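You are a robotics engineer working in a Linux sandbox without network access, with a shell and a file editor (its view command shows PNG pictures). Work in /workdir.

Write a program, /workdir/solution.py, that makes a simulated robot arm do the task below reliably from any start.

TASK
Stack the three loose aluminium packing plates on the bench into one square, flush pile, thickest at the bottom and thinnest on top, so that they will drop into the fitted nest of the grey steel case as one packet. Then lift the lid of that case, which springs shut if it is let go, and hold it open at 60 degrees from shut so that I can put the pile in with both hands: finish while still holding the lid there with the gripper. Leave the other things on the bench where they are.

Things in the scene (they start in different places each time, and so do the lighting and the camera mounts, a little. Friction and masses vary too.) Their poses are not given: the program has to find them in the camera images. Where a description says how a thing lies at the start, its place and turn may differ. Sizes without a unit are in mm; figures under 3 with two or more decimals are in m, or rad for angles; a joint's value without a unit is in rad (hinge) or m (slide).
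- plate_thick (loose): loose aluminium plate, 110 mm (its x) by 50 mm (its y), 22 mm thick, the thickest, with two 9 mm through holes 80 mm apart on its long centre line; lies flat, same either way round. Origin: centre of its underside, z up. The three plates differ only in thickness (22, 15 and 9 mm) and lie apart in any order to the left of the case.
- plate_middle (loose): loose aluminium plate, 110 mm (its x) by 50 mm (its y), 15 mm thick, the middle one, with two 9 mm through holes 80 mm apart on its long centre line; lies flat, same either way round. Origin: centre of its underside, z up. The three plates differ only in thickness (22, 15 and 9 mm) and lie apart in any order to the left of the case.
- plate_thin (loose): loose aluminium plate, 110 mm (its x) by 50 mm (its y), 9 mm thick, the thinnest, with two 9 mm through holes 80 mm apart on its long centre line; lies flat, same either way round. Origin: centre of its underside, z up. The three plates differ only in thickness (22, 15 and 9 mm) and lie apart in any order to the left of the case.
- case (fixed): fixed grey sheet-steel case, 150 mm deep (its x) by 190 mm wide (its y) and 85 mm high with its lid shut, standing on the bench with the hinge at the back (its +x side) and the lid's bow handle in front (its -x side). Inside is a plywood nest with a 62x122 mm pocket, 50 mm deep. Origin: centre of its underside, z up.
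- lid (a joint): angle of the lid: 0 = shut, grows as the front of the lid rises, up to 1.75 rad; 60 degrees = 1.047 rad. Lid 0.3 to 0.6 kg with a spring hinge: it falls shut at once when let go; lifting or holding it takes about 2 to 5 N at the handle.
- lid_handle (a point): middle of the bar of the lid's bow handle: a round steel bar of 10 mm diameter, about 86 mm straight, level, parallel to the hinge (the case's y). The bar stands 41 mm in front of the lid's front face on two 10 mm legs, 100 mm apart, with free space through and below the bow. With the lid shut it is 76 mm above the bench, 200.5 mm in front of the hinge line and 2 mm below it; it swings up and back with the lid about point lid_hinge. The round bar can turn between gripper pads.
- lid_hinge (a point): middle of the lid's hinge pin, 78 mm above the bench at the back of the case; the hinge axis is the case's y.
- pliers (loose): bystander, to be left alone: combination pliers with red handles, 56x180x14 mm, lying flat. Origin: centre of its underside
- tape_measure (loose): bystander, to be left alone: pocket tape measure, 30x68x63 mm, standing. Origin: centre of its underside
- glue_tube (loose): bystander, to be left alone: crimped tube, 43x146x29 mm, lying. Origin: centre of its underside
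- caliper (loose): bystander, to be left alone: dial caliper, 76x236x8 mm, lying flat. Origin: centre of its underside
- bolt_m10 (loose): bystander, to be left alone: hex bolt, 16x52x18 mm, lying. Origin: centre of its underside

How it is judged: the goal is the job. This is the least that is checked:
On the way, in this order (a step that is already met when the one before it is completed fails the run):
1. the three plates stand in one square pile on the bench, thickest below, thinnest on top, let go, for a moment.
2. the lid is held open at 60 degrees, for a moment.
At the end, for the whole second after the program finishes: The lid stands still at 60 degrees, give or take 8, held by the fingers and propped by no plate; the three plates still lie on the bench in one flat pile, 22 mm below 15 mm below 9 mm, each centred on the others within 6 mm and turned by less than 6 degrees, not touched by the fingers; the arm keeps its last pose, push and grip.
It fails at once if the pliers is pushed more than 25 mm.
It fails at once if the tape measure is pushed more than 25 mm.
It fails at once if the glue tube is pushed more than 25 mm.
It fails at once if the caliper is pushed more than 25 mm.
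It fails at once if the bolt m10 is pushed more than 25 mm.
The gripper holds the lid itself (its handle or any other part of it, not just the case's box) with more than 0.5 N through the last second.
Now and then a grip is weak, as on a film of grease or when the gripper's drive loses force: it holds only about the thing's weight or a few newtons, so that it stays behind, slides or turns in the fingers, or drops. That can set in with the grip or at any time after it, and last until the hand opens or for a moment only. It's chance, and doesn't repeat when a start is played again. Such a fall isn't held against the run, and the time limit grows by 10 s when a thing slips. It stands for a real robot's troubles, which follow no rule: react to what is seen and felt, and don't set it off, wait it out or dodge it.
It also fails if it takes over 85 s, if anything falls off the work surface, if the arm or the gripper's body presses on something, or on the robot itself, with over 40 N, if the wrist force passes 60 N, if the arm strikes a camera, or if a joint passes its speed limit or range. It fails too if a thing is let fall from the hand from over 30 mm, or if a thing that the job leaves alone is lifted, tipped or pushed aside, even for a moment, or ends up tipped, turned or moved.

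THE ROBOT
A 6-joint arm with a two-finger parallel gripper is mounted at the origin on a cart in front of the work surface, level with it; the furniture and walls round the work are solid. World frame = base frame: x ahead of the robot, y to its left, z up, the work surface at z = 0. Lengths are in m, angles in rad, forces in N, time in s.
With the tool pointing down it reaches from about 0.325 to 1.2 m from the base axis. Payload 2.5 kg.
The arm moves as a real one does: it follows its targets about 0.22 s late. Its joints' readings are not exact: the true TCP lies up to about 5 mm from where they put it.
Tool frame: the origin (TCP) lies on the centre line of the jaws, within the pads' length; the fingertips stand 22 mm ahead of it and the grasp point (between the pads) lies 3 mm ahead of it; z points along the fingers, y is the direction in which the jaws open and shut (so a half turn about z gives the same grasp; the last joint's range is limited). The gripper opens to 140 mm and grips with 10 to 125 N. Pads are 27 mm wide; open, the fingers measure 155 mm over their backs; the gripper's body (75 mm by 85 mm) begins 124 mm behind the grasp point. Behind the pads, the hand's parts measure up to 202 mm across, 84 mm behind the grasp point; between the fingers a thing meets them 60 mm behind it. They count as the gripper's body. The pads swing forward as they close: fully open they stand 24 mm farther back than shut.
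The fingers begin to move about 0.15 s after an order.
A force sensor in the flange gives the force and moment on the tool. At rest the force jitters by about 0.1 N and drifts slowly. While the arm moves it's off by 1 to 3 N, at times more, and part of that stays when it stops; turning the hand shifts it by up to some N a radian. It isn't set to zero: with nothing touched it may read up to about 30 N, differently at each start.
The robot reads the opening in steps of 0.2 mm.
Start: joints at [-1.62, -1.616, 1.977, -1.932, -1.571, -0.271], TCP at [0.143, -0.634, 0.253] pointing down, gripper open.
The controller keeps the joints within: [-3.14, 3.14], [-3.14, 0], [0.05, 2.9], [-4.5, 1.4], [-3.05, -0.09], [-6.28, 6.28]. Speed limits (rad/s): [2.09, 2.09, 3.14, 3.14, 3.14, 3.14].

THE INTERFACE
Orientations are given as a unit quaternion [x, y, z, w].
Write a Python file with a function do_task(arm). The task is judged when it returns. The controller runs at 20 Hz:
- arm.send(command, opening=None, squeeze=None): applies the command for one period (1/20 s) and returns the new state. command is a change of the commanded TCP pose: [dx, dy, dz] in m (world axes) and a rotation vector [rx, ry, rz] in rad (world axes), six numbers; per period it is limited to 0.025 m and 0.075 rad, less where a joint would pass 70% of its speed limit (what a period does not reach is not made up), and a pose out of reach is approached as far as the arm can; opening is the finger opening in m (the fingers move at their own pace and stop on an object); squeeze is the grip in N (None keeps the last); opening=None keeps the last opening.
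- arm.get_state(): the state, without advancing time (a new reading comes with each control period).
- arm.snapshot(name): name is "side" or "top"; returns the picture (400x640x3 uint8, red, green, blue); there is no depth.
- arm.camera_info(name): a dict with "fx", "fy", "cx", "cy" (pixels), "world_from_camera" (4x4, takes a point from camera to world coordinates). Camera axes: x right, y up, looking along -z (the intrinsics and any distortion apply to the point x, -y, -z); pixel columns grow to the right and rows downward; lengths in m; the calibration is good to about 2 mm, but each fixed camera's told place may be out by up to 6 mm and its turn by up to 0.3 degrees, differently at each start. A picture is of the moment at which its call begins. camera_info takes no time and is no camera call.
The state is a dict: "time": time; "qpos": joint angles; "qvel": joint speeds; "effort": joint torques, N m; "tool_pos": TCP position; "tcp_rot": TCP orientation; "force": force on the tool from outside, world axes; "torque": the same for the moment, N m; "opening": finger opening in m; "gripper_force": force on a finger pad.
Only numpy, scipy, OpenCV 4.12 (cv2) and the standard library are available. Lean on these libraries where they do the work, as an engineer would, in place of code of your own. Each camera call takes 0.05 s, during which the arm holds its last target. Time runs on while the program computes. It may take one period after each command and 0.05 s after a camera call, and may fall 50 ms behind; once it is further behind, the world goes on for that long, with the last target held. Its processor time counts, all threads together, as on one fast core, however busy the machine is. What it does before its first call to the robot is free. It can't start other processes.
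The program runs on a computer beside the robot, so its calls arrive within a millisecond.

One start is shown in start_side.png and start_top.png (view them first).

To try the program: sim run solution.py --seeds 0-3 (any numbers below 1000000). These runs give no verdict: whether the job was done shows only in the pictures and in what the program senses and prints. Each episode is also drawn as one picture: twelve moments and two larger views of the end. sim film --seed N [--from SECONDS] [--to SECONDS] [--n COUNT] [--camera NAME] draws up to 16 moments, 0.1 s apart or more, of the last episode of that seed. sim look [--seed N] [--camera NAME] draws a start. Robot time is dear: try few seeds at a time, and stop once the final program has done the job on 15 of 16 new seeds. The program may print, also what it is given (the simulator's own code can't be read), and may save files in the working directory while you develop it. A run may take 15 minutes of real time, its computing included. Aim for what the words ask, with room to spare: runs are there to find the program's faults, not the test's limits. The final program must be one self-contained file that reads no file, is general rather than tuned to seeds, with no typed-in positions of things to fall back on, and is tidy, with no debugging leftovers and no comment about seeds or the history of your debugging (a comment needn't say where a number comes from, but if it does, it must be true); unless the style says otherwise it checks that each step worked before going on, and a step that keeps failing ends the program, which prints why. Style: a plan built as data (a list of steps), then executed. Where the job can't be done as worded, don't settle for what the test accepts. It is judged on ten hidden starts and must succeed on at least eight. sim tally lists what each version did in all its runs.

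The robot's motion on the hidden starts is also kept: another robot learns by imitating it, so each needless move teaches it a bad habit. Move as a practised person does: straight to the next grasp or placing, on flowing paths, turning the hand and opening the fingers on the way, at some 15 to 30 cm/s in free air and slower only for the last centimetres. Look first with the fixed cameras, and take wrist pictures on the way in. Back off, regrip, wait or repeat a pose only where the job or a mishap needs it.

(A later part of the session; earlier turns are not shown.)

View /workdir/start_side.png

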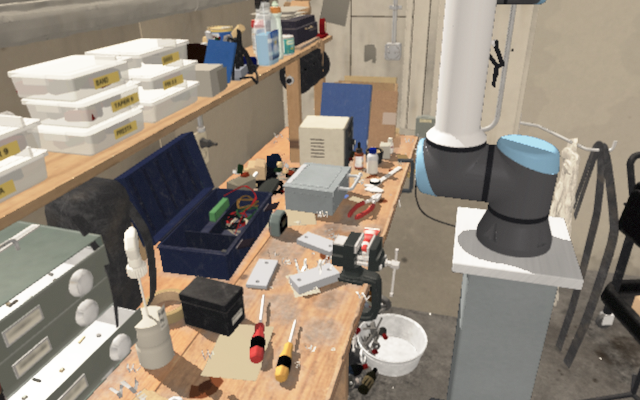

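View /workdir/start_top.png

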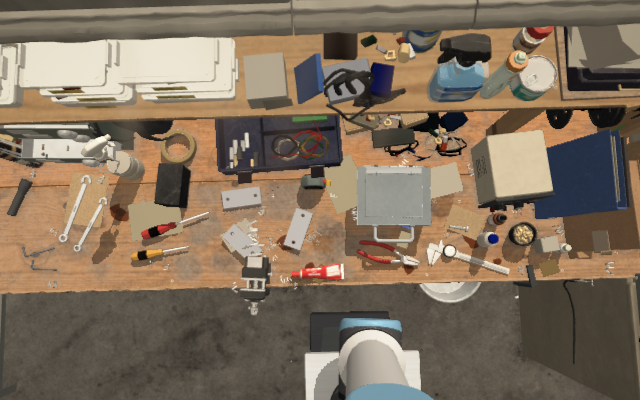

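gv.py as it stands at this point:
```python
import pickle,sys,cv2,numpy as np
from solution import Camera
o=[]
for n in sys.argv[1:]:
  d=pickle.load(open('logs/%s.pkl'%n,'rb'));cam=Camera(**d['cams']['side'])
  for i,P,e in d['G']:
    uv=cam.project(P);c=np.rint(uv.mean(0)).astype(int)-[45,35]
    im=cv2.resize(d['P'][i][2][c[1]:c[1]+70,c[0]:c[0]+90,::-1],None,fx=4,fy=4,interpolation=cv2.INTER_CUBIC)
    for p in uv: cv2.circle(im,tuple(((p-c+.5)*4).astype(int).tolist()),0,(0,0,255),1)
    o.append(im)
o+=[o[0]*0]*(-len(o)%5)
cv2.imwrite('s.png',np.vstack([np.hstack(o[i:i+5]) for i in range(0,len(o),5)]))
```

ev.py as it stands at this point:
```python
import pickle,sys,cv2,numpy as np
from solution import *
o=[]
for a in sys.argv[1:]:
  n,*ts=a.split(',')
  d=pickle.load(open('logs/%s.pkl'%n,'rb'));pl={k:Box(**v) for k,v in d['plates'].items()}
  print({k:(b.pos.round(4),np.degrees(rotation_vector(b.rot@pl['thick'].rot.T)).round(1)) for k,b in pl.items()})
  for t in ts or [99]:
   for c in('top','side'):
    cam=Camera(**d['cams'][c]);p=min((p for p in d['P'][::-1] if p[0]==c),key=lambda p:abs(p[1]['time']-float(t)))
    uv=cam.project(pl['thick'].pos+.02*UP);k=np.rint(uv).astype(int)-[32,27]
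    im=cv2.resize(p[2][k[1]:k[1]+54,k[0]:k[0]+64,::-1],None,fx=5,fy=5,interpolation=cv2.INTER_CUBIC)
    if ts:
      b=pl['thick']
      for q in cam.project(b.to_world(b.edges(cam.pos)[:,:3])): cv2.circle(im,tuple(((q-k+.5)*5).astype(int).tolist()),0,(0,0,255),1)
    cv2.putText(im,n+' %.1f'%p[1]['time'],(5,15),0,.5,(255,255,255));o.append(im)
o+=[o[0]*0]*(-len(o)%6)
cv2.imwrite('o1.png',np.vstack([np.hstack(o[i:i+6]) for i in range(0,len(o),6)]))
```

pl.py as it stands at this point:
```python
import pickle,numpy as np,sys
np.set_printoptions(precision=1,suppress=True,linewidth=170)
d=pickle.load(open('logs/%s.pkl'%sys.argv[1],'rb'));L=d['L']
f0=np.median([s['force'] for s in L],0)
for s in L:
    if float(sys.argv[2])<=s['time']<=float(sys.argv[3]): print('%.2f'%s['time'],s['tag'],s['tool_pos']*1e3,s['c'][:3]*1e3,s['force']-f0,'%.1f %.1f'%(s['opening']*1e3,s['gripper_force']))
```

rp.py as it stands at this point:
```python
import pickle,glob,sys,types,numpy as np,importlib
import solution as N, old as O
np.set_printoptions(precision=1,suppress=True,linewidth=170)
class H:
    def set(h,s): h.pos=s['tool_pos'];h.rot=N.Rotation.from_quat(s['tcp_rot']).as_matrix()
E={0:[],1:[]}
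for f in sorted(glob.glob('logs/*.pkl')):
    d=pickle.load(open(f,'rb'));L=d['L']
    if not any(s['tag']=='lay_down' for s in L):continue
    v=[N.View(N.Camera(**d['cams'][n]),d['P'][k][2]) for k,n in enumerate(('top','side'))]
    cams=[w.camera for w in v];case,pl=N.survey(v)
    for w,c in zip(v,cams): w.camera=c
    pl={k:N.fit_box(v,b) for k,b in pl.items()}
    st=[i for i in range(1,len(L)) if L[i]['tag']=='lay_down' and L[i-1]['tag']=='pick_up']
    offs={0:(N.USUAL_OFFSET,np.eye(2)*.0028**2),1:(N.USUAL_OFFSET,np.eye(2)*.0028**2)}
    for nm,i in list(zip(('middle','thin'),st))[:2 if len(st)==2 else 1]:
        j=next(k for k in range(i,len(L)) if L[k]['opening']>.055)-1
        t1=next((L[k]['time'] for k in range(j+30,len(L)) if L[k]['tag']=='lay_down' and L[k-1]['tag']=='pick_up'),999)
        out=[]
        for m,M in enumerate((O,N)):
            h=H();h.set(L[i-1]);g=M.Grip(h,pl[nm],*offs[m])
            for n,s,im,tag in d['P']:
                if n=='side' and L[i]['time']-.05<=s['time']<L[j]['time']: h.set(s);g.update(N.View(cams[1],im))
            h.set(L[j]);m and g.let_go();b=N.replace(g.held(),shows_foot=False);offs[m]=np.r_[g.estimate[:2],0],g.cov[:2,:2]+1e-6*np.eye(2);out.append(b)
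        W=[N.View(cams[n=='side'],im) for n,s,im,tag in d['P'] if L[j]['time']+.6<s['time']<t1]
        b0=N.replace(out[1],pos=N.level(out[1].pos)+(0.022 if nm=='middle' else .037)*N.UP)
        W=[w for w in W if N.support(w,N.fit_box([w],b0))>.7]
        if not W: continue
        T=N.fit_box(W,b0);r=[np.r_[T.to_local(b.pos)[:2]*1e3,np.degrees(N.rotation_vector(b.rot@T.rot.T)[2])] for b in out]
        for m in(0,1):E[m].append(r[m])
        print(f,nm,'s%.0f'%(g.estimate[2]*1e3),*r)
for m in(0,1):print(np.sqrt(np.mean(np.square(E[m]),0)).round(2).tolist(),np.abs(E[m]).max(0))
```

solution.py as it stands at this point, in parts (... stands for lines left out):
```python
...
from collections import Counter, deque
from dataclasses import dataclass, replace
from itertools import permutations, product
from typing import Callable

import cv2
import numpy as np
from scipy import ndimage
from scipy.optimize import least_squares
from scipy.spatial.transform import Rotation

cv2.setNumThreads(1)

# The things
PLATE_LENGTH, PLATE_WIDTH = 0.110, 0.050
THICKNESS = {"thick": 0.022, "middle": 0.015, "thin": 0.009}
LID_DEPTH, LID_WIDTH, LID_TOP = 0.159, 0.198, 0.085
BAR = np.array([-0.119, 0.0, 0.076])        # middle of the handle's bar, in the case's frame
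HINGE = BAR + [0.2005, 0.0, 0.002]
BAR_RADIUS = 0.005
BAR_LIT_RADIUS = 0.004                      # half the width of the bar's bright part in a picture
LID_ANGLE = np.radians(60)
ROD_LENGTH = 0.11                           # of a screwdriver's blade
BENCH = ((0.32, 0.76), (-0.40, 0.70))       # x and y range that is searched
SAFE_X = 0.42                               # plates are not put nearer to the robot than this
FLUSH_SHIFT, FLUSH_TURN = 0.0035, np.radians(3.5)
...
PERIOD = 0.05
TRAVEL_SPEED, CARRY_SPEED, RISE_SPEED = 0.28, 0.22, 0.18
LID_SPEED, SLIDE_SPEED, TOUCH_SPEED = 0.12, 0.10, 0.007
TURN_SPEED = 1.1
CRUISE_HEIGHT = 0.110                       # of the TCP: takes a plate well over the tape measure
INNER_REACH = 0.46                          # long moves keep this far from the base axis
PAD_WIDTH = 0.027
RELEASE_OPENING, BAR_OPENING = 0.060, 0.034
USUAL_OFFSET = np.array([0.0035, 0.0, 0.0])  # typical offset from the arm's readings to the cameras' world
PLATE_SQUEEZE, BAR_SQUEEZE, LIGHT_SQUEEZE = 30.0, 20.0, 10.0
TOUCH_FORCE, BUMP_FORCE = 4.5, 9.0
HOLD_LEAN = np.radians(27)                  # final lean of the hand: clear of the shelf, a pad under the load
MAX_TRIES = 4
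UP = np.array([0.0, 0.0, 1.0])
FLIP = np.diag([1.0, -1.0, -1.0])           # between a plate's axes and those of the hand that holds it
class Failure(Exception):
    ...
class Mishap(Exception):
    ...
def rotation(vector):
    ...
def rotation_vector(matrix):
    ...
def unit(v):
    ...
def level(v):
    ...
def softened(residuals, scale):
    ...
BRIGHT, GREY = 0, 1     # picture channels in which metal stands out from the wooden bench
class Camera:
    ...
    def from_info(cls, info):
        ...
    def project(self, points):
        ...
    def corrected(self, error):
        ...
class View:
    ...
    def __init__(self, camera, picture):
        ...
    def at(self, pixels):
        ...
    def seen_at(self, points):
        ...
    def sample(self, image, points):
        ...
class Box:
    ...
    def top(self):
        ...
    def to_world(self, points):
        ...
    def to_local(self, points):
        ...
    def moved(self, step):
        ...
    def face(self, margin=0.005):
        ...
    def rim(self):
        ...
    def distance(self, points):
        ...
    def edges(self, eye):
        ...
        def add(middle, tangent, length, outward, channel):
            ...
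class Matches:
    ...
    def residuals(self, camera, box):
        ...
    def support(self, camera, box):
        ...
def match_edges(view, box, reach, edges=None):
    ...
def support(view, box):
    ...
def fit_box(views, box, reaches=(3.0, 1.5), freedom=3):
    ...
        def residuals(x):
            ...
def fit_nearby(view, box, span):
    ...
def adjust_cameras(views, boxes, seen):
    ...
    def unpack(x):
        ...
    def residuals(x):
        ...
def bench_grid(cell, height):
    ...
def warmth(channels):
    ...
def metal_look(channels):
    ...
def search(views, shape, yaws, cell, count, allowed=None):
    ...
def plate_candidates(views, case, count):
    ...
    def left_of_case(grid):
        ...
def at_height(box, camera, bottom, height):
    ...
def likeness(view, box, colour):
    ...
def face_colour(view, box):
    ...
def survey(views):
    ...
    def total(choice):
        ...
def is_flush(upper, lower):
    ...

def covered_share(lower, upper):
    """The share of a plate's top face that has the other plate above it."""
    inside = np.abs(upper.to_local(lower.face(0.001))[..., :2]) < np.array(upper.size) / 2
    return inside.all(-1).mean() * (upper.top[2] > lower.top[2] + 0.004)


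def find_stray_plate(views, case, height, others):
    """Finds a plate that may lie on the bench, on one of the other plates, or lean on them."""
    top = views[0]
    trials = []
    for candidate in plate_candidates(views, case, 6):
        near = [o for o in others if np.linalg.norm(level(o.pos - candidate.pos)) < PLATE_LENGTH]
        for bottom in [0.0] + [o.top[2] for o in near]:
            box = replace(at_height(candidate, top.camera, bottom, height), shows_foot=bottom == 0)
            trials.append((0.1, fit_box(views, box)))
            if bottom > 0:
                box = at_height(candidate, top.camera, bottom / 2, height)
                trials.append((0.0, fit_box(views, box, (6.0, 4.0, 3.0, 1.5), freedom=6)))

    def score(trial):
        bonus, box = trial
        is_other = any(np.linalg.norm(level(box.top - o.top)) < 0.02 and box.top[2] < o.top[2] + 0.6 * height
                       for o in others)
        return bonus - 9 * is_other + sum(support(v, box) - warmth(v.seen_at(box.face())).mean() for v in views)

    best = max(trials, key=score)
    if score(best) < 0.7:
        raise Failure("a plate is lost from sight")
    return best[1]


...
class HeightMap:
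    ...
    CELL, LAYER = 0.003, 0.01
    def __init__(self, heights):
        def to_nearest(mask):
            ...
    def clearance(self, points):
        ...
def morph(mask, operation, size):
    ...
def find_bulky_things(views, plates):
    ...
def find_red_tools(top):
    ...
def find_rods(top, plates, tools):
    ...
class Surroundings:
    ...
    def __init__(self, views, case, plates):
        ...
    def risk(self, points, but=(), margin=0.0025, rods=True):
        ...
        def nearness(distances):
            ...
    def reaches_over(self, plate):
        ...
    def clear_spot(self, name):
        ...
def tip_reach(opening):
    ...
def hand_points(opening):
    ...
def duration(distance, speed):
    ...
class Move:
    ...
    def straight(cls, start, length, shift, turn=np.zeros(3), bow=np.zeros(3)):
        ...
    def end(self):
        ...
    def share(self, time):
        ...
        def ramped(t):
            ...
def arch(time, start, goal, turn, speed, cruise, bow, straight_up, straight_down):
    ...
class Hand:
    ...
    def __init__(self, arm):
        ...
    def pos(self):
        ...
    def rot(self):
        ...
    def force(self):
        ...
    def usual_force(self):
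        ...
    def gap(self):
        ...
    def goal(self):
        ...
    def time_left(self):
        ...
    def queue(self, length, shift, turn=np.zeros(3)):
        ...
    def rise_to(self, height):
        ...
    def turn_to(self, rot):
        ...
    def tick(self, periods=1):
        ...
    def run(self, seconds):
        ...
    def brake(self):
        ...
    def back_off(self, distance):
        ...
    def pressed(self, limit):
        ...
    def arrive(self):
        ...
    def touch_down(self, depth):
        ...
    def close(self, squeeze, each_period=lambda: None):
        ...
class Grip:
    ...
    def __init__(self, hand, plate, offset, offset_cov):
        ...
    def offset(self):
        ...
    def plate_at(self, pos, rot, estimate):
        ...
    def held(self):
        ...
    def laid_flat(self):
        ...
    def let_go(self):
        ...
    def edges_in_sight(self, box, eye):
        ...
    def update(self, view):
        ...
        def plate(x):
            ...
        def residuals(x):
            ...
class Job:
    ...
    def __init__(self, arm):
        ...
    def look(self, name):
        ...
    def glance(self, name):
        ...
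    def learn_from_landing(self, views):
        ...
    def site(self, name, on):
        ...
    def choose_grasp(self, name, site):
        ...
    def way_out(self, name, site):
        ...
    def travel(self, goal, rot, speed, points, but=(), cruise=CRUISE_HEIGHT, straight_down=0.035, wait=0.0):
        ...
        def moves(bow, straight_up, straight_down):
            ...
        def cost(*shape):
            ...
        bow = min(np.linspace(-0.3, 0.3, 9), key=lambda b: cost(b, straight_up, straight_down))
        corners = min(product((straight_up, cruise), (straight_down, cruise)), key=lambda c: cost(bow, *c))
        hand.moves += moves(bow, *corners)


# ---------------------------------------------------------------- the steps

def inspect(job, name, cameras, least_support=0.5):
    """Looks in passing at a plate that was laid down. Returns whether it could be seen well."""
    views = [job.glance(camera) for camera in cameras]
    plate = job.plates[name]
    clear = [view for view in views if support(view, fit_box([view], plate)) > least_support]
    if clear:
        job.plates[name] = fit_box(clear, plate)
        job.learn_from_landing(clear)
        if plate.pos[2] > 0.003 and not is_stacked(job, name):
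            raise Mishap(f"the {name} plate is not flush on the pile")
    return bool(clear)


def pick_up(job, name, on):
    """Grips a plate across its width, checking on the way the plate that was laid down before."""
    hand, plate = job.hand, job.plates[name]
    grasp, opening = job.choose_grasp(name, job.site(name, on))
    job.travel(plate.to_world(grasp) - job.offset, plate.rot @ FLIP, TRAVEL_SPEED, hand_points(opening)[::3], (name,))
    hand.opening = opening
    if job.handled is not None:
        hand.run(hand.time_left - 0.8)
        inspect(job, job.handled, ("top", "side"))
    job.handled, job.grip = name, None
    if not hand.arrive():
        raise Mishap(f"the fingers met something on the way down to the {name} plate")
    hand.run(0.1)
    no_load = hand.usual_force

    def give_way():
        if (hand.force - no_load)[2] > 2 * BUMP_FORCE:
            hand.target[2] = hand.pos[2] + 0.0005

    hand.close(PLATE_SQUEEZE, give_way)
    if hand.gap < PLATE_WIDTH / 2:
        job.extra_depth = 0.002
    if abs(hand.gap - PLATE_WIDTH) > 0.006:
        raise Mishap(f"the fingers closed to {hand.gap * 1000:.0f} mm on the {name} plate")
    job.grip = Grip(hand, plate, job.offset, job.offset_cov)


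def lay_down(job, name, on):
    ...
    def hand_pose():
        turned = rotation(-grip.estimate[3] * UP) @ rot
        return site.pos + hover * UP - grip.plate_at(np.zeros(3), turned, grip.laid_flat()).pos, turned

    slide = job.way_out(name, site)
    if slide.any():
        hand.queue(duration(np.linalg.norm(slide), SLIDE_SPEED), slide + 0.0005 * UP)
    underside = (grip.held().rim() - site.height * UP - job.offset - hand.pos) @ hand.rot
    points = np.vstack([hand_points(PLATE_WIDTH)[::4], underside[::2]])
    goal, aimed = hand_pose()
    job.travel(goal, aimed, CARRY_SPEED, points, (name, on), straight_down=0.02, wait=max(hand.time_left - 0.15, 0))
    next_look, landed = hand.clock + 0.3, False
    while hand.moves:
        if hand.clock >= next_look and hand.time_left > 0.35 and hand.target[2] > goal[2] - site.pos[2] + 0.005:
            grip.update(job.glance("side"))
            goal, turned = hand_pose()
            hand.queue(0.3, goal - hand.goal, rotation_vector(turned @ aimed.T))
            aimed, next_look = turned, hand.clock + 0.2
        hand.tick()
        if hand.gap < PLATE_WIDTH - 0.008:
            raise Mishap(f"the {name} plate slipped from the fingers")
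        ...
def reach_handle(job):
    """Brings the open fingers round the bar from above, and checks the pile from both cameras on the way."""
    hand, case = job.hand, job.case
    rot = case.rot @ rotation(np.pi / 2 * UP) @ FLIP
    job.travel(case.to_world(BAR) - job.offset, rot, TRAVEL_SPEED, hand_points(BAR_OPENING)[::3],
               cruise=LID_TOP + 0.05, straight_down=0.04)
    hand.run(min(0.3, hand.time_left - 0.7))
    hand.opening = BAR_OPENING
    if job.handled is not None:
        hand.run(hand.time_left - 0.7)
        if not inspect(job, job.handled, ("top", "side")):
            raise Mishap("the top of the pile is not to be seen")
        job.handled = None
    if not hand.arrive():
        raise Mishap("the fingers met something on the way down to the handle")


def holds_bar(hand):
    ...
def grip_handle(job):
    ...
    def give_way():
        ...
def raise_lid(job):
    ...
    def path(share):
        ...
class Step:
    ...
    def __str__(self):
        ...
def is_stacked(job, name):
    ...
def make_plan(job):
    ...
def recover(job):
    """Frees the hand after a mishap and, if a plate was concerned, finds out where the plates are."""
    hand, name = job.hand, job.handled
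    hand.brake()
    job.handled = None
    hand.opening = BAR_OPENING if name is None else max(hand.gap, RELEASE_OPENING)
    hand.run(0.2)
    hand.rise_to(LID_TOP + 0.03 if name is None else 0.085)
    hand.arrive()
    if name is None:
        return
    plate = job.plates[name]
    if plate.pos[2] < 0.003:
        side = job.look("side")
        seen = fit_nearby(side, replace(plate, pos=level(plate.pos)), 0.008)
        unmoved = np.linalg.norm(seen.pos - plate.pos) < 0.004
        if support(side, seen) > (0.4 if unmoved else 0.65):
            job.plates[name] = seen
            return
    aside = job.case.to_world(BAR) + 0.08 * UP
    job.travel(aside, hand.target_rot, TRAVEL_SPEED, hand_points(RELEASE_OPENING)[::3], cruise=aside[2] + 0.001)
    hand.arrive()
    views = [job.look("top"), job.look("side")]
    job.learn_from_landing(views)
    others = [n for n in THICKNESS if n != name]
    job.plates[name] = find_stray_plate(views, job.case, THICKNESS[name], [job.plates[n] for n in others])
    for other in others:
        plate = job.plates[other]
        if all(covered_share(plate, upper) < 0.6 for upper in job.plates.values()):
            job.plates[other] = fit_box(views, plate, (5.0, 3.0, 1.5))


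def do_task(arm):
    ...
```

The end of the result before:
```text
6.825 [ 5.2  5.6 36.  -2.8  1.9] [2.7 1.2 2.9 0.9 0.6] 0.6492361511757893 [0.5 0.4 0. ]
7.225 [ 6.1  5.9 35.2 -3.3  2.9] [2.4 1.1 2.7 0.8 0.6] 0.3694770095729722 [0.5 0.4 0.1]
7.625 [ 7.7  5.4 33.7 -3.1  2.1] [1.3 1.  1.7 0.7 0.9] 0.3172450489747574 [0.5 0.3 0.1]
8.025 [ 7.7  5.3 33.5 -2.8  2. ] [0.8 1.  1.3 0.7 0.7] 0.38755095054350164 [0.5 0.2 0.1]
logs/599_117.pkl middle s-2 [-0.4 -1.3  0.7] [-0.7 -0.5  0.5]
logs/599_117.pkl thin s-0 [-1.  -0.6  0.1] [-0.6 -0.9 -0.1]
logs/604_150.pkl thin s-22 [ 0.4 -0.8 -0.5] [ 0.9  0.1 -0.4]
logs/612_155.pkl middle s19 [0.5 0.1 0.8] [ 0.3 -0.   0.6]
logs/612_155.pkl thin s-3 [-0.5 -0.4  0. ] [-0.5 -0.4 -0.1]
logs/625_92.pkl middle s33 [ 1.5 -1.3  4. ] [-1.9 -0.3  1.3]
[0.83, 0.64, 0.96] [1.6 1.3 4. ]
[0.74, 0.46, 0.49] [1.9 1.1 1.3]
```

```bash
cd /workdir; cat > inj.py <<'E'

_mode=[None];_done=[]
_site=Job.site
def _m(job):
    if _mode[0] is None: _mode[0]=MODES[min(MODES,key=lambda k:abs(k[0]-job.case.pos[0]*1e3)+abs(k[1]+job.case.pos[1]*1e3))]; print('MODE',_mode[0])
    return _mode[0]
def _s(job,name,on):
    b=_site(job,name,on);m=_m(job)
    if m[0]=='site' and m[1]==name and job.arm.tag=='lay_down' and not _done:
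        _done.append(1);b=replace(b,pos=b.to_world(np.array([m[2],m[3],0.]))).moved([0,0,m[4]])
    return b
Job.site=_s
_send=_A.send;_n=[0]
def _sd(s,c,**k):
    m=_mode[0]
    if m and m[0]=='drop' and s.tag==m[1] and not _done:
        _n[0]+=1
        if _n[0]>m[2]: k['opening']=_L[-1]['opening']+.004 if _n[0]==m[2]+1 else None
        if _n[0]>m[2]+6: _done.append(1)
    return _send(s,c,**k)
_A.send=_sd
MODES={(584,80):('site','middle',0,.036,.15),(588,176):('site','thin',.062,0,.1),(561,129):('drop','lay_down',26),(538,107):('drop','raise_lid',22),(599,112):('drop','lay_down',42),(625,92):('none',)}
E
echo 0 > verb; cat solution.py tail.py inj.py > dbg.py; for s in 17 19-20 23 25-26; do sim run dbg.py --seeds $s | grep -v 'printed\|are stacked'; done
```

```text
seed 17: ran (71.54 s, 3.29 s of it while the program computed)
  peaks (forces smoothed over 0.04 s; joint_speed as a share of its limit): {'wrist_N': 43.75, 'joint_speed': 0.48}
    MODE ('site', 'middle', 0, 0.036, 0.15)
      0.6-  5.6 pick_up middle thick Fmax 13 gap 48.3
      5.6- 10.0 lay_down middle thick Fmax 13 gap 60.0 off [-1.5  0.4] err [-0. 36. 22.]
     10.0- 12.5 pick_up thin middle Fmax 13 gap 48.1
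     12.5- 15.8 lay_down thin middle Fmax 15 gap 47.2 off [-1.5  0.4] err [-0. 18. 37.]
    lay_down(thin, middle): the thin plate was not felt to touch down
     15.8- 19.2 recover Fmax 3 gap 60.0
     19.2- 23.9 pick_up thin bench Fmax 51 gap 30.6
    pick_up(thin, bench): the fingers closed to 31 mm on the thin plate
     23.9- 27.3 recover Fmax 16 gap 60.0
     27.3- 31.9 pick_up thin bench Fmax 10 gap 47.9
     31.9- 32.3 lay_down thin bench Fmax 11 gap 8.3 off [-1.5  0.4] err [-1.8  8.9 22. ]
    lay_down(thin, bench): the thin plate slipped from the fingers
     32.3- 35.3 recover Fmax 3 gap 60.0
     35.3- 39.8 pick_up thin bench Fmax 13 gap 48.1
     39.8- 43.8 lay_down thin bench Fmax 15 gap 60.0 off [-1.3  0.3] err [ -29.2 -117.5   -0. ]
     43.8- 46.3 pick_up middle thick Fmax 3 gap 0.0
    pick_up(middle, thick): the fingers closed to 0 mm on the middle plate
     46.3- 49.8 recover Fmax 3 gap 60.0
     49.8- 54.3 pick_up middle thick Fmax 4 gap 0.0
    pick_up(middle, thick): the fingers closed to 0 mm on the middle plate
     54.3- 57.7 recover Fmax 3 gap 60.0
     57.7- 62.2 pick_up middle thick Fmax 3 gap 0.0
    pick_up(middle, thick): the fingers closed to 0 mm on the middle plate
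     62.2- 65.6 recover Fmax 3 gap 60.0
     65.6- 70.1 pick_up middle thick Fmax 3 gap 0.0
    pick_up(middle, thick): the fingers closed to 0 mm on the middle plate
    Stopped: 'pick_up(middle, thick)' failed 4 times.
    final thin vs thick [ -29.4 -118.    -0. ] 0.88; final thin vs thick [ -29.6 -118.    -0. ] 0.73; middle [-2.1  7.  22. ] q3max 2.51
    log 584_80
seed 17 drawn, picture: /workdir/pics/film_74_17.png
1 run
seed 19: ran (23.17 s, 0.77 s of it while the program computed)
  peaks (forces smoothed over 0.04 s; joint_speed as a share of its limit): {'wrist_N': 15.78, 'joint_speed': 0.3}
    MODE ('none',)
          grasp shift -16 opening 74
      0.9-  6.4 pick_up middle thick Fmax 12 gap 48.5
      6.4- 10.0 lay_down middle thick Fmax 13 gap 60.0 off [7.6 5.9] err [ 0.  0. 22.]
          grasp shift 20 opening 60
     10.0- 12.7 pick_up thin middle Fmax 16 gap 48.1
     12.7- 16.4 lay_down thin middle Fmax 17 gap 60.0 off [8.4 4.8] err [-1.  -0.5 37. ]
     16.4- 18.6 reach_handle Fmax 2 gap 34.0
     18.6- 19.1 grip_handle Fmax 2 gap 9.2
     19.1- 21.8 raise_lid Fmax 13 gap 8.6
    final thin vs thick [-3.1 -1.3 37. ] 0.91; final thin vs thick [-3.1 -0.5 37. ] 0.89; middle [-1.9 -0.9 22. ] q3max 2.41
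    log 625_92
seed 20: ran (26.05 s, 1.05 s of it while the program computed)
  peaks (forces smoothed over 0.04 s; joint_speed as a share of its limit): {'wrist_N': 14.69, 'joint_speed': 0.33}
    MODE ('site', 'thin', 0.062, 0, 0.1)
      0.7-  6.2 pick_up middle thick Fmax 11 gap 48.1
      6.2-  9.4 lay_down middle thick Fmax 12 gap 60.0 off [ 5.2 -1.8] err [ 0.  0. 22.]
      9.4- 11.8 pick_up thin middle Fmax 11 gap 48.1
     11.8- 15.3 lay_down thin middle Fmax 11 gap 60.0 off [ 5.4 -2.5] err [61.9  0.  37. ]
     15.3- 17.9 reach_handle Fmax 3 gap 34.0
    reach_handle(): the top of the pile is not to be seen
     17.9- 19.8 recover Fmax 2 gap 60.0
     19.8- 21.4 reach_handle Fmax 2 gap 34.0
     21.4- 22.0 grip_handle Fmax 6 gap 9.4
     22.0- 24.6 raise_lid Fmax 15 gap 8.6
    final thin vs thick [-1.5  1.4 37. ] 0.49; final thin vs thick [-7.6  3.7 37. ] 0.21; middle [-0.3  0.1 22. ] q3max 2.44
    log 588_176
seed 19 drawn, picture: /workdir/pics/film_76_19.png
seed 20 drawn, picture: /workdir/pics/film_76_20.png
2 run
seed 23: ran (21.83 s, 0.48 s of it while the program computed)
  peaks (forces smoothed over 0.04 s; joint_speed as a share of its limit): {'wrist_N': 18.88, 'joint_speed': 0.48}
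    MODE ('drop', 'lay_down', 42)
      0.6-  5.1 pick_up middle thick Fmax 12 gap 48.3
      5.1-  8.7 lay_down middle thick Fmax 19 gap 60.0 off [ 3.7 -2.8] err [ 0.  0. 22.]
      8.7- 11.1 pick_up thin middle Fmax 11 gap 48.1
     11.1- 14.4 lay_down thin middle Fmax 12 gap 60.0 off [ 4.  -2.3] err [ 0.  0. 37.]
     14.4- 17.1 reach_handle Fmax 4 gap 34.0
     17.1- 17.8 grip_handle Fmax 25 gap 9.6
     17.8- 20.4 raise_lid Fmax 14 gap 8.6
    final thin vs thick [ 1.1 -0.3 37. ] 0.78; final thin vs thick [ 0.7  0.2 37. ] 0.51; middle [ 0.  0. 22.] q3max 2.46
    log 599_112
seed 23 drawn, picture: /workdir/pics/film_77_23.png
1 run
seed 25: stopped at 8.36 s: the force at the wrist passed 60 N (8.36 s, 0.77 s of it while the program computed)
  peaks (forces smoothed over 0.04 s; joint_speed as a share of its limit): {'wrist_N': 60.71, 'joint_speed': 0.45}
    MODE ('drop', 'lay_down', 26)
      0.9-  6.3 pick_up middle thick Fmax 11 gap 48.1
      6.3-  8.3 lay_down middle thick Fmax 67 gap 46.1 off [3.  1.6] err [ 0.  0. 22.]
    log 561_129
seed 26: ran (22.27 s, 0.72 s of it while the program computed)
  peaks (forces smoothed over 0.04 s; joint_speed as a share of its limit): {'wrist_N': 20.01, 'joint_speed': 0.32}
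    MODE ('drop', 'raise_lid', 22)
      0.8-  5.7 pick_up middle thick Fmax 10 gap 48.3
      5.7-  9.6 lay_down middle thick Fmax 14 gap 60.0 off [ 2.6 -1.3] err [ 0.8 -0.2 22. ]
      9.6- 11.4 pick_up thin middle Fmax 10 gap 48.1
     11.4- 14.4 lay_down thin middle Fmax 14 gap 60.0 off [1.8 0.7] err [ 2.1 -0.  37. ]
     14.4- 17.4 reach_handle Fmax 4 gap 34.0
     17.4- 18.2 grip_handle Fmax 20 gap 9.6
     18.2- 20.9 raise_lid Fmax 13 gap 8.6
    final thin vs thick [ 0.9 -0.3 37. ] 0.96; final thin vs thick [ 2.   0.1 37. ] 0.89; middle [ 0.6 -0.2 22. ] q3max 2.52
    log 538_107
seed 25 drawn, picture: /workdir/pics/film_79_25.png
seed 26 drawn, picture: /workdir/pics/film_79_26.png
2 run
```

```bash
cd /workdir; python3 pl.py 561_129 7.4 8.4; python3 gv.py 561_129; python3 ev.py 584_80,10,12,19.2,27.3,35.3,49.8 588_176,15.3,17.5,19.8
```

View /workdir/o1.png

View /workdir/s.png

```text
7.47 lay_down [491.5 295.4 109.2] [  5.  -14.8  -0.3] [-0.5 -0.2 -0.8] 48.1 30.6
7.52 lay_down [495.7 286.  109.5] [  3.2 -10.6  -1.1] [ 0.1  2.4 -1.7] 48.1 30.6
7.57 lay_down [499.6 276.3 109.5] [  3.  -10.7  -2.3] [ 0.5  2.2 -1.2] 48.1 30.6
7.62 lay_down [503.4 266.2 109.2] [  2.7 -10.2  -3.7] [-0.1  0.9 -2.6] 48.1 30.6
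7.67 lay_down [506.9 255.9 108.4] [ 2.2 -9.  -5. ] [ 1.   1.1 -3. ] 48.1 30.6
7.72 lay_down [510.3 245.6 106.7] [  2.9 -12.3 -13.1] [ 1.   0.8 -2.5] 48.1 30.6
7.82 lay_down [516.2 225.5  99.1] [ 0.7 -3.1 -7.2] [ 0.5 -0.2 -0.9] 48.1 30.6
7.87 lay_down [518.2 217.3  94.2] [ 0.4 -1.6 -7. ] [ 0.  -2.  -0.8] 48.1 30.6
7.92 lay_down [519.8 210.8  89. ] [ 0.2 -0.7 -6.4] [ 0.2 -1.1 -1.2] 48.1 30.6
7.97 lay_down [521.  205.9  83.4] [ 0.1 -0.3 -5.3] [-0.1 -0.1  1. ] 51.9 0.0
8.02 lay_down [521.9 202.3  77.6] [ 0.1 -0.2 -4. ] [1.2 0.4 0.8] 52.1 0.0
8.07 lay_down [522.5 199.7  71.8] [ 0.  -0.  -2.6] [ 0.9 -0.2  0.3] 52.1 0.0
8.12 lay_down [522.9 197.9  66.5] [ 0.   0.  -1.4] [1.3 0.4 0. ] 52.1 0.0
8.17 lay_down [523.  196.7  61.8] [ 0.   0.  -0.5] [0.5 0.  0. ] 52.1 0.0
8.22 lay_down [523.1 195.9  58.1] [ 0.  0. -0.] [0.5 0.  0.5] 52.1 0.0
8.27 lay_down [523.1 195.4  55.4] [ 0.   0.  -0.4] [-7.7  6.6 23.9] 52.1 12.8
8.32 lay_down [524.8 195.6  55. ] [-0.2  0.9  6.3] [-10.2   1.5  66.1] 46.1 43.1
{'thick': (array([0.3949, 0.3802, 0.    ]), array([0., 0., 0.])), 'middle': (array([0.3877, 0.3792, 0.022 ]), array([0. , 0. , 0.3])), 'thin': (array([0.5065, 0.3317, 0.    ]), array([ 0. ,  0. , -1.8]))}
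{'thick': (array([0.4959, 0.3817, 0.    ]), array([0., 0., 0.])), 'middle': (array([0.496 , 0.3815, 0.022 ]), array([ 0. ,  0. , -0.5])), 'thin': (array([0.4954, 0.38  , 0.037 ]), array([ 0. ,  0. , -0.8]))}
```

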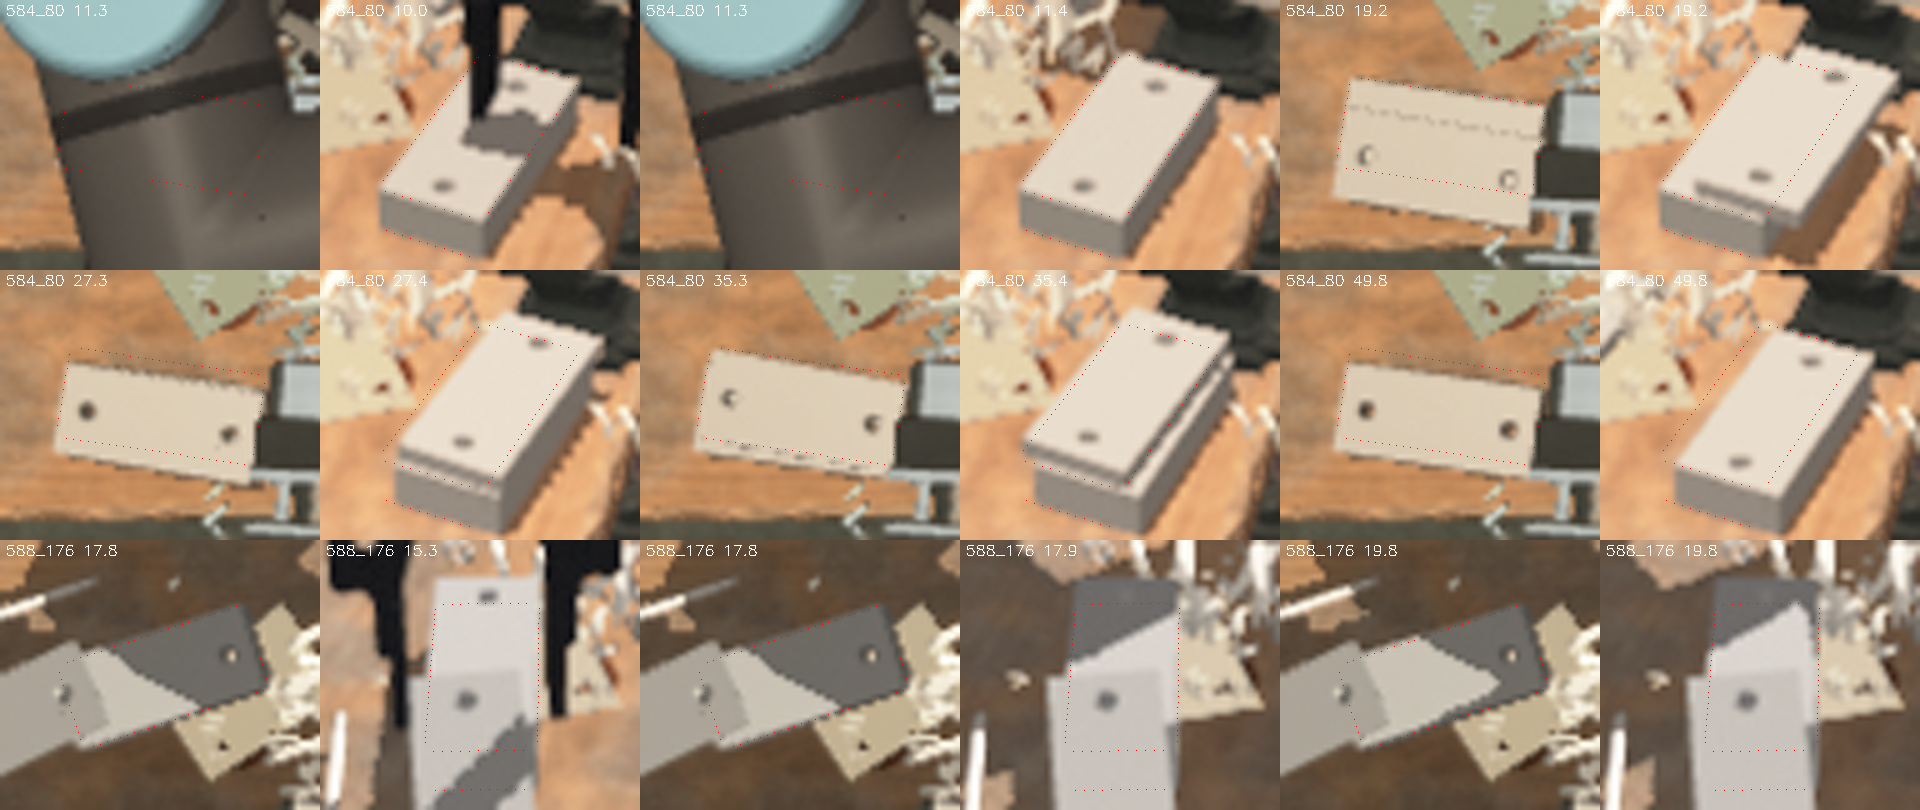

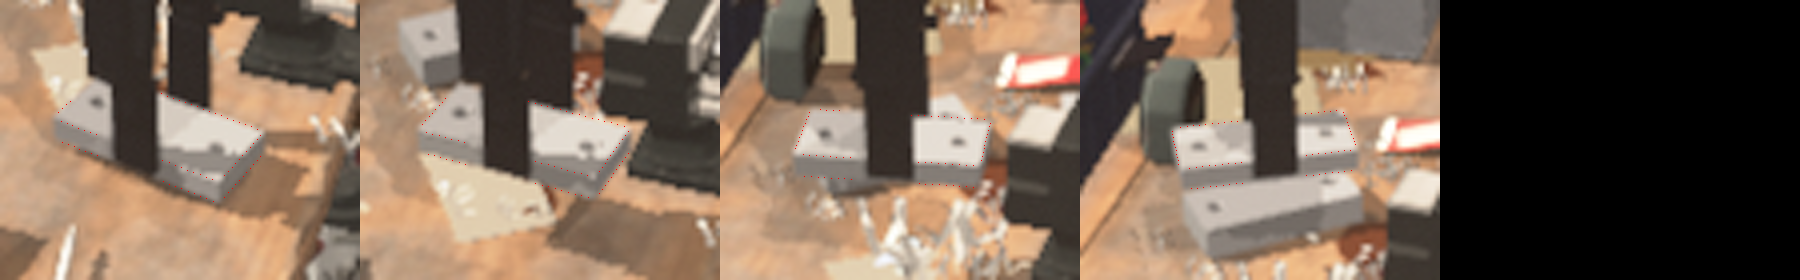

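```bash
cd /workdir; python3 - <<'E'
s=open('solution.py').read()
a=s.index('def find_stray_plate');b=s.index('# ------',a)
s=s[:a]+'''def settled(box, camera, others):
    """The plate as it would rest on the bench and the other plates, its top face staying where camera sees it."""
    points = box.face(0.0).reshape(-1, 3)
    floor = np.max([np.where(other.distance(level(points) + other.top[2] * UP) < 1e-4, other.top[2], 0.0)
                    for other in others], 0)
    plane = np.c_[np.ones(len(points)), (points - box.top)[:, :2]]
    height, *slope = linprog([1, 0, 0], -plane, -floor, bounds=(None, None)).x
    normal = unit(np.r_[-np.array(slope), 1.0])
    length_axis = unit(np.r_[box.rot[:2, 0], slope @ box.rot[:2, 0]])
    top = at_height(box, camera, height, box.height).top
    return replace(box, pos=top - box.height * normal, rot=np.c_[length_axis, np.cross(normal, length_axis), normal],
                   shows_foot=height < 0.001)


def evidence(views, box):
    return sum(support(view, box) - warmth(view.seen_at(box.face())).mean() for view in views)


def find_stray_plate(views, case, height, others):
    """Finds a plate that may lie on the bench, on the other plates, or lean on them."""
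    camera = views[0].camera
    trials = []
    for candidate in plate_candidates(views, case, 8):
        flat = at_height(candidate, camera, 0.0, height)
        if all(covered_share(other, flat.moved([0, 0, 0, 0.1])) < 0.1 for other in others):
            trials.append(fit_box(views, flat))
        resting = settled(flat, camera, others)
        if resting.rot[2, 2] < 0.999:
            trials.append(fit_box(views, resting, (6.0, 4.0, 3.0, 1.5), freedom=6))
        elif resting.pos[2] > 0.001:
            trials.append(fit_box(views, resting))
    rivals = [(other, evidence(views, fit_box(views, other))) for other in others]

    def score(box):
        """A plate does not count where the plate that it would hide explains the pictures better."""
        own = evidence(views, box)
        above = box.moved([0, 0, 0, 0.1])
        return own if all(own > rival or covered_share(other, above) < 0.7 for other, rival in rivals) else 0.0

    best = max(trials, key=score)
    if score(best) < 0.6:
        raise Failure("a plate is lost from sight")
    return best


'''+s[b:]
s=s.replace("import least_squares","import least_squares, linprog")
s=s.replace('''        if hand.gap < PLATE_WIDTH - 0.008:
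''','''        if hand.gap < PLATE_WIDTH - 0.005:
            hand.opening = RELEASE_OPENING
            hand.back_off(0.015)
''')
a=s.index('def inspect');b=s.index('def pick_up')
s=s[:a]+'''def inspect(job, name, cameras, least_support=0.5):
    """Checks in passing a plate that was laid down. Returns the support in the best of the pictures."""
    views = [job.glance(camera) for camera in cameras]
    plate = job.plates[name]
    supports = [support(view, fit_box([view], plate)) for view in views]
    clear = [view for view, seen in zip(views, supports) if seen > least_support]
    if clear:
        job.plates[name] = fit_box(clear, plate)
        job.learn_from_landing(clear)
    if plate.pos[2] > 0.003 and not is_stacked(job, name):
        raise Mishap(f"the {name} plate is not flush on the pile")
    return max(supports)


'''+s[b:]
s=s.replace('''        inspect(job, job.handled, ("top", "side"))
''','''        if inspect(job, job.handled, ("top", "side")) < 0.25:
            raise Mishap(f"the {job.handled} plate is not to be seen where it was laid")
''')
s=s.replace('''if not inspect(job, job.handled, ("top", "side")):''','''if inspect(job, job.handled, ("top", "side")) < 0.5:''')
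s=s.replace('''    for other in others:
        plate = job.plates[other]
        if all(covered_share(plate, upper) < 0.6 for upper in job.plates.values()):
            job.plates[other] = fit_box(views, plate, (5.0, 3.0, 1.5))
''','''    for other in others:
        plate = job.plates[other]
        if all(covered_share(plate, upper) < 0.6 for upper in job.plates.values()):
            job.plates[other] = max(plate, fit_box(views, plate, (5.0, 3.0, 1.5)), key=lambda b: evidence(views, b))
''')
open('solution.py','w').write(s)
E
cat > t7.py <<'E'
import pickle,glob,time,numpy as np
from solution import *
np.set_printoptions(precision=2,suppress=True,linewidth=170)
def vs(d,t): return [View(Camera(**d['cams'][c]),min((p for p in d['P'] if p[0]==c),key=lambda p:abs(p[1]['time']-t))[2]) for c in('top','side')]
for n,t,nm,oth in(('588_176',19.8,'thin',('thick','middle')),('584_80',19.2,'thin',('thick',)),('584_80',27.3,'thin',('thick',)),('625_92',99,'thin',('thick','middle')),('604_150',99,'thin',('thick','middle')),('599_112',99,'thin',('thick','middle'))):
    d=pickle.load(open('logs/%s.pkl'%n,'rb'));pl={k:Box(**v) for k,v in d['plates'].items()};v=vs(d,t);t0=time.time()
    b=find_stray_plate(v,Box(**d['case']),THICKNESS[nm],[pl[k] for k in oth]);print(n,pl['thick'].to_local(b.pos)*1e3,np.degrees(np.arccos(b.rot[2,2])),evidence(v,b),time.time()-t0)
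S=[]
for f in glob.glob('logs/*.pkl'):
    d=pickle.load(open(f,'rb'));m=Box(**d['plates']['middle'])
    if m.pos[2]<.01: continue
    P=[p for p in d['P'] if p[3]=='pick_up'][:2]
    if P: S.append(max(support(w,fit_box([w],m)) for w in [View(Camera(**d['cams'][p[0]]),p[2]) for p in P]))
print(np.sort(S))
E
python3 t7.py
```

```text
588_176 [44.72  2.01 58.13] 2.4914170736821486 0.855384496125824 0.4512922763824463
Traceback (most recent call last):
  File "/workdir/t7.py", line 7, in <module>
    b=find_stray_plate(v,Box(**d['case']),THICKNESS[nm],[pl[k] for k in oth]);print(n,pl['thick'].to_local(b.pos)*1e3,np.degrees(np.arccos(b.rot[2,2])),evidence(v,b),time.time()-t0)
  File "/workdir/solution.py", line 454, in find_stray_plate
    raise Failure("a plate is lost from sight")
solution.Failure: a plate is lost from sight
```

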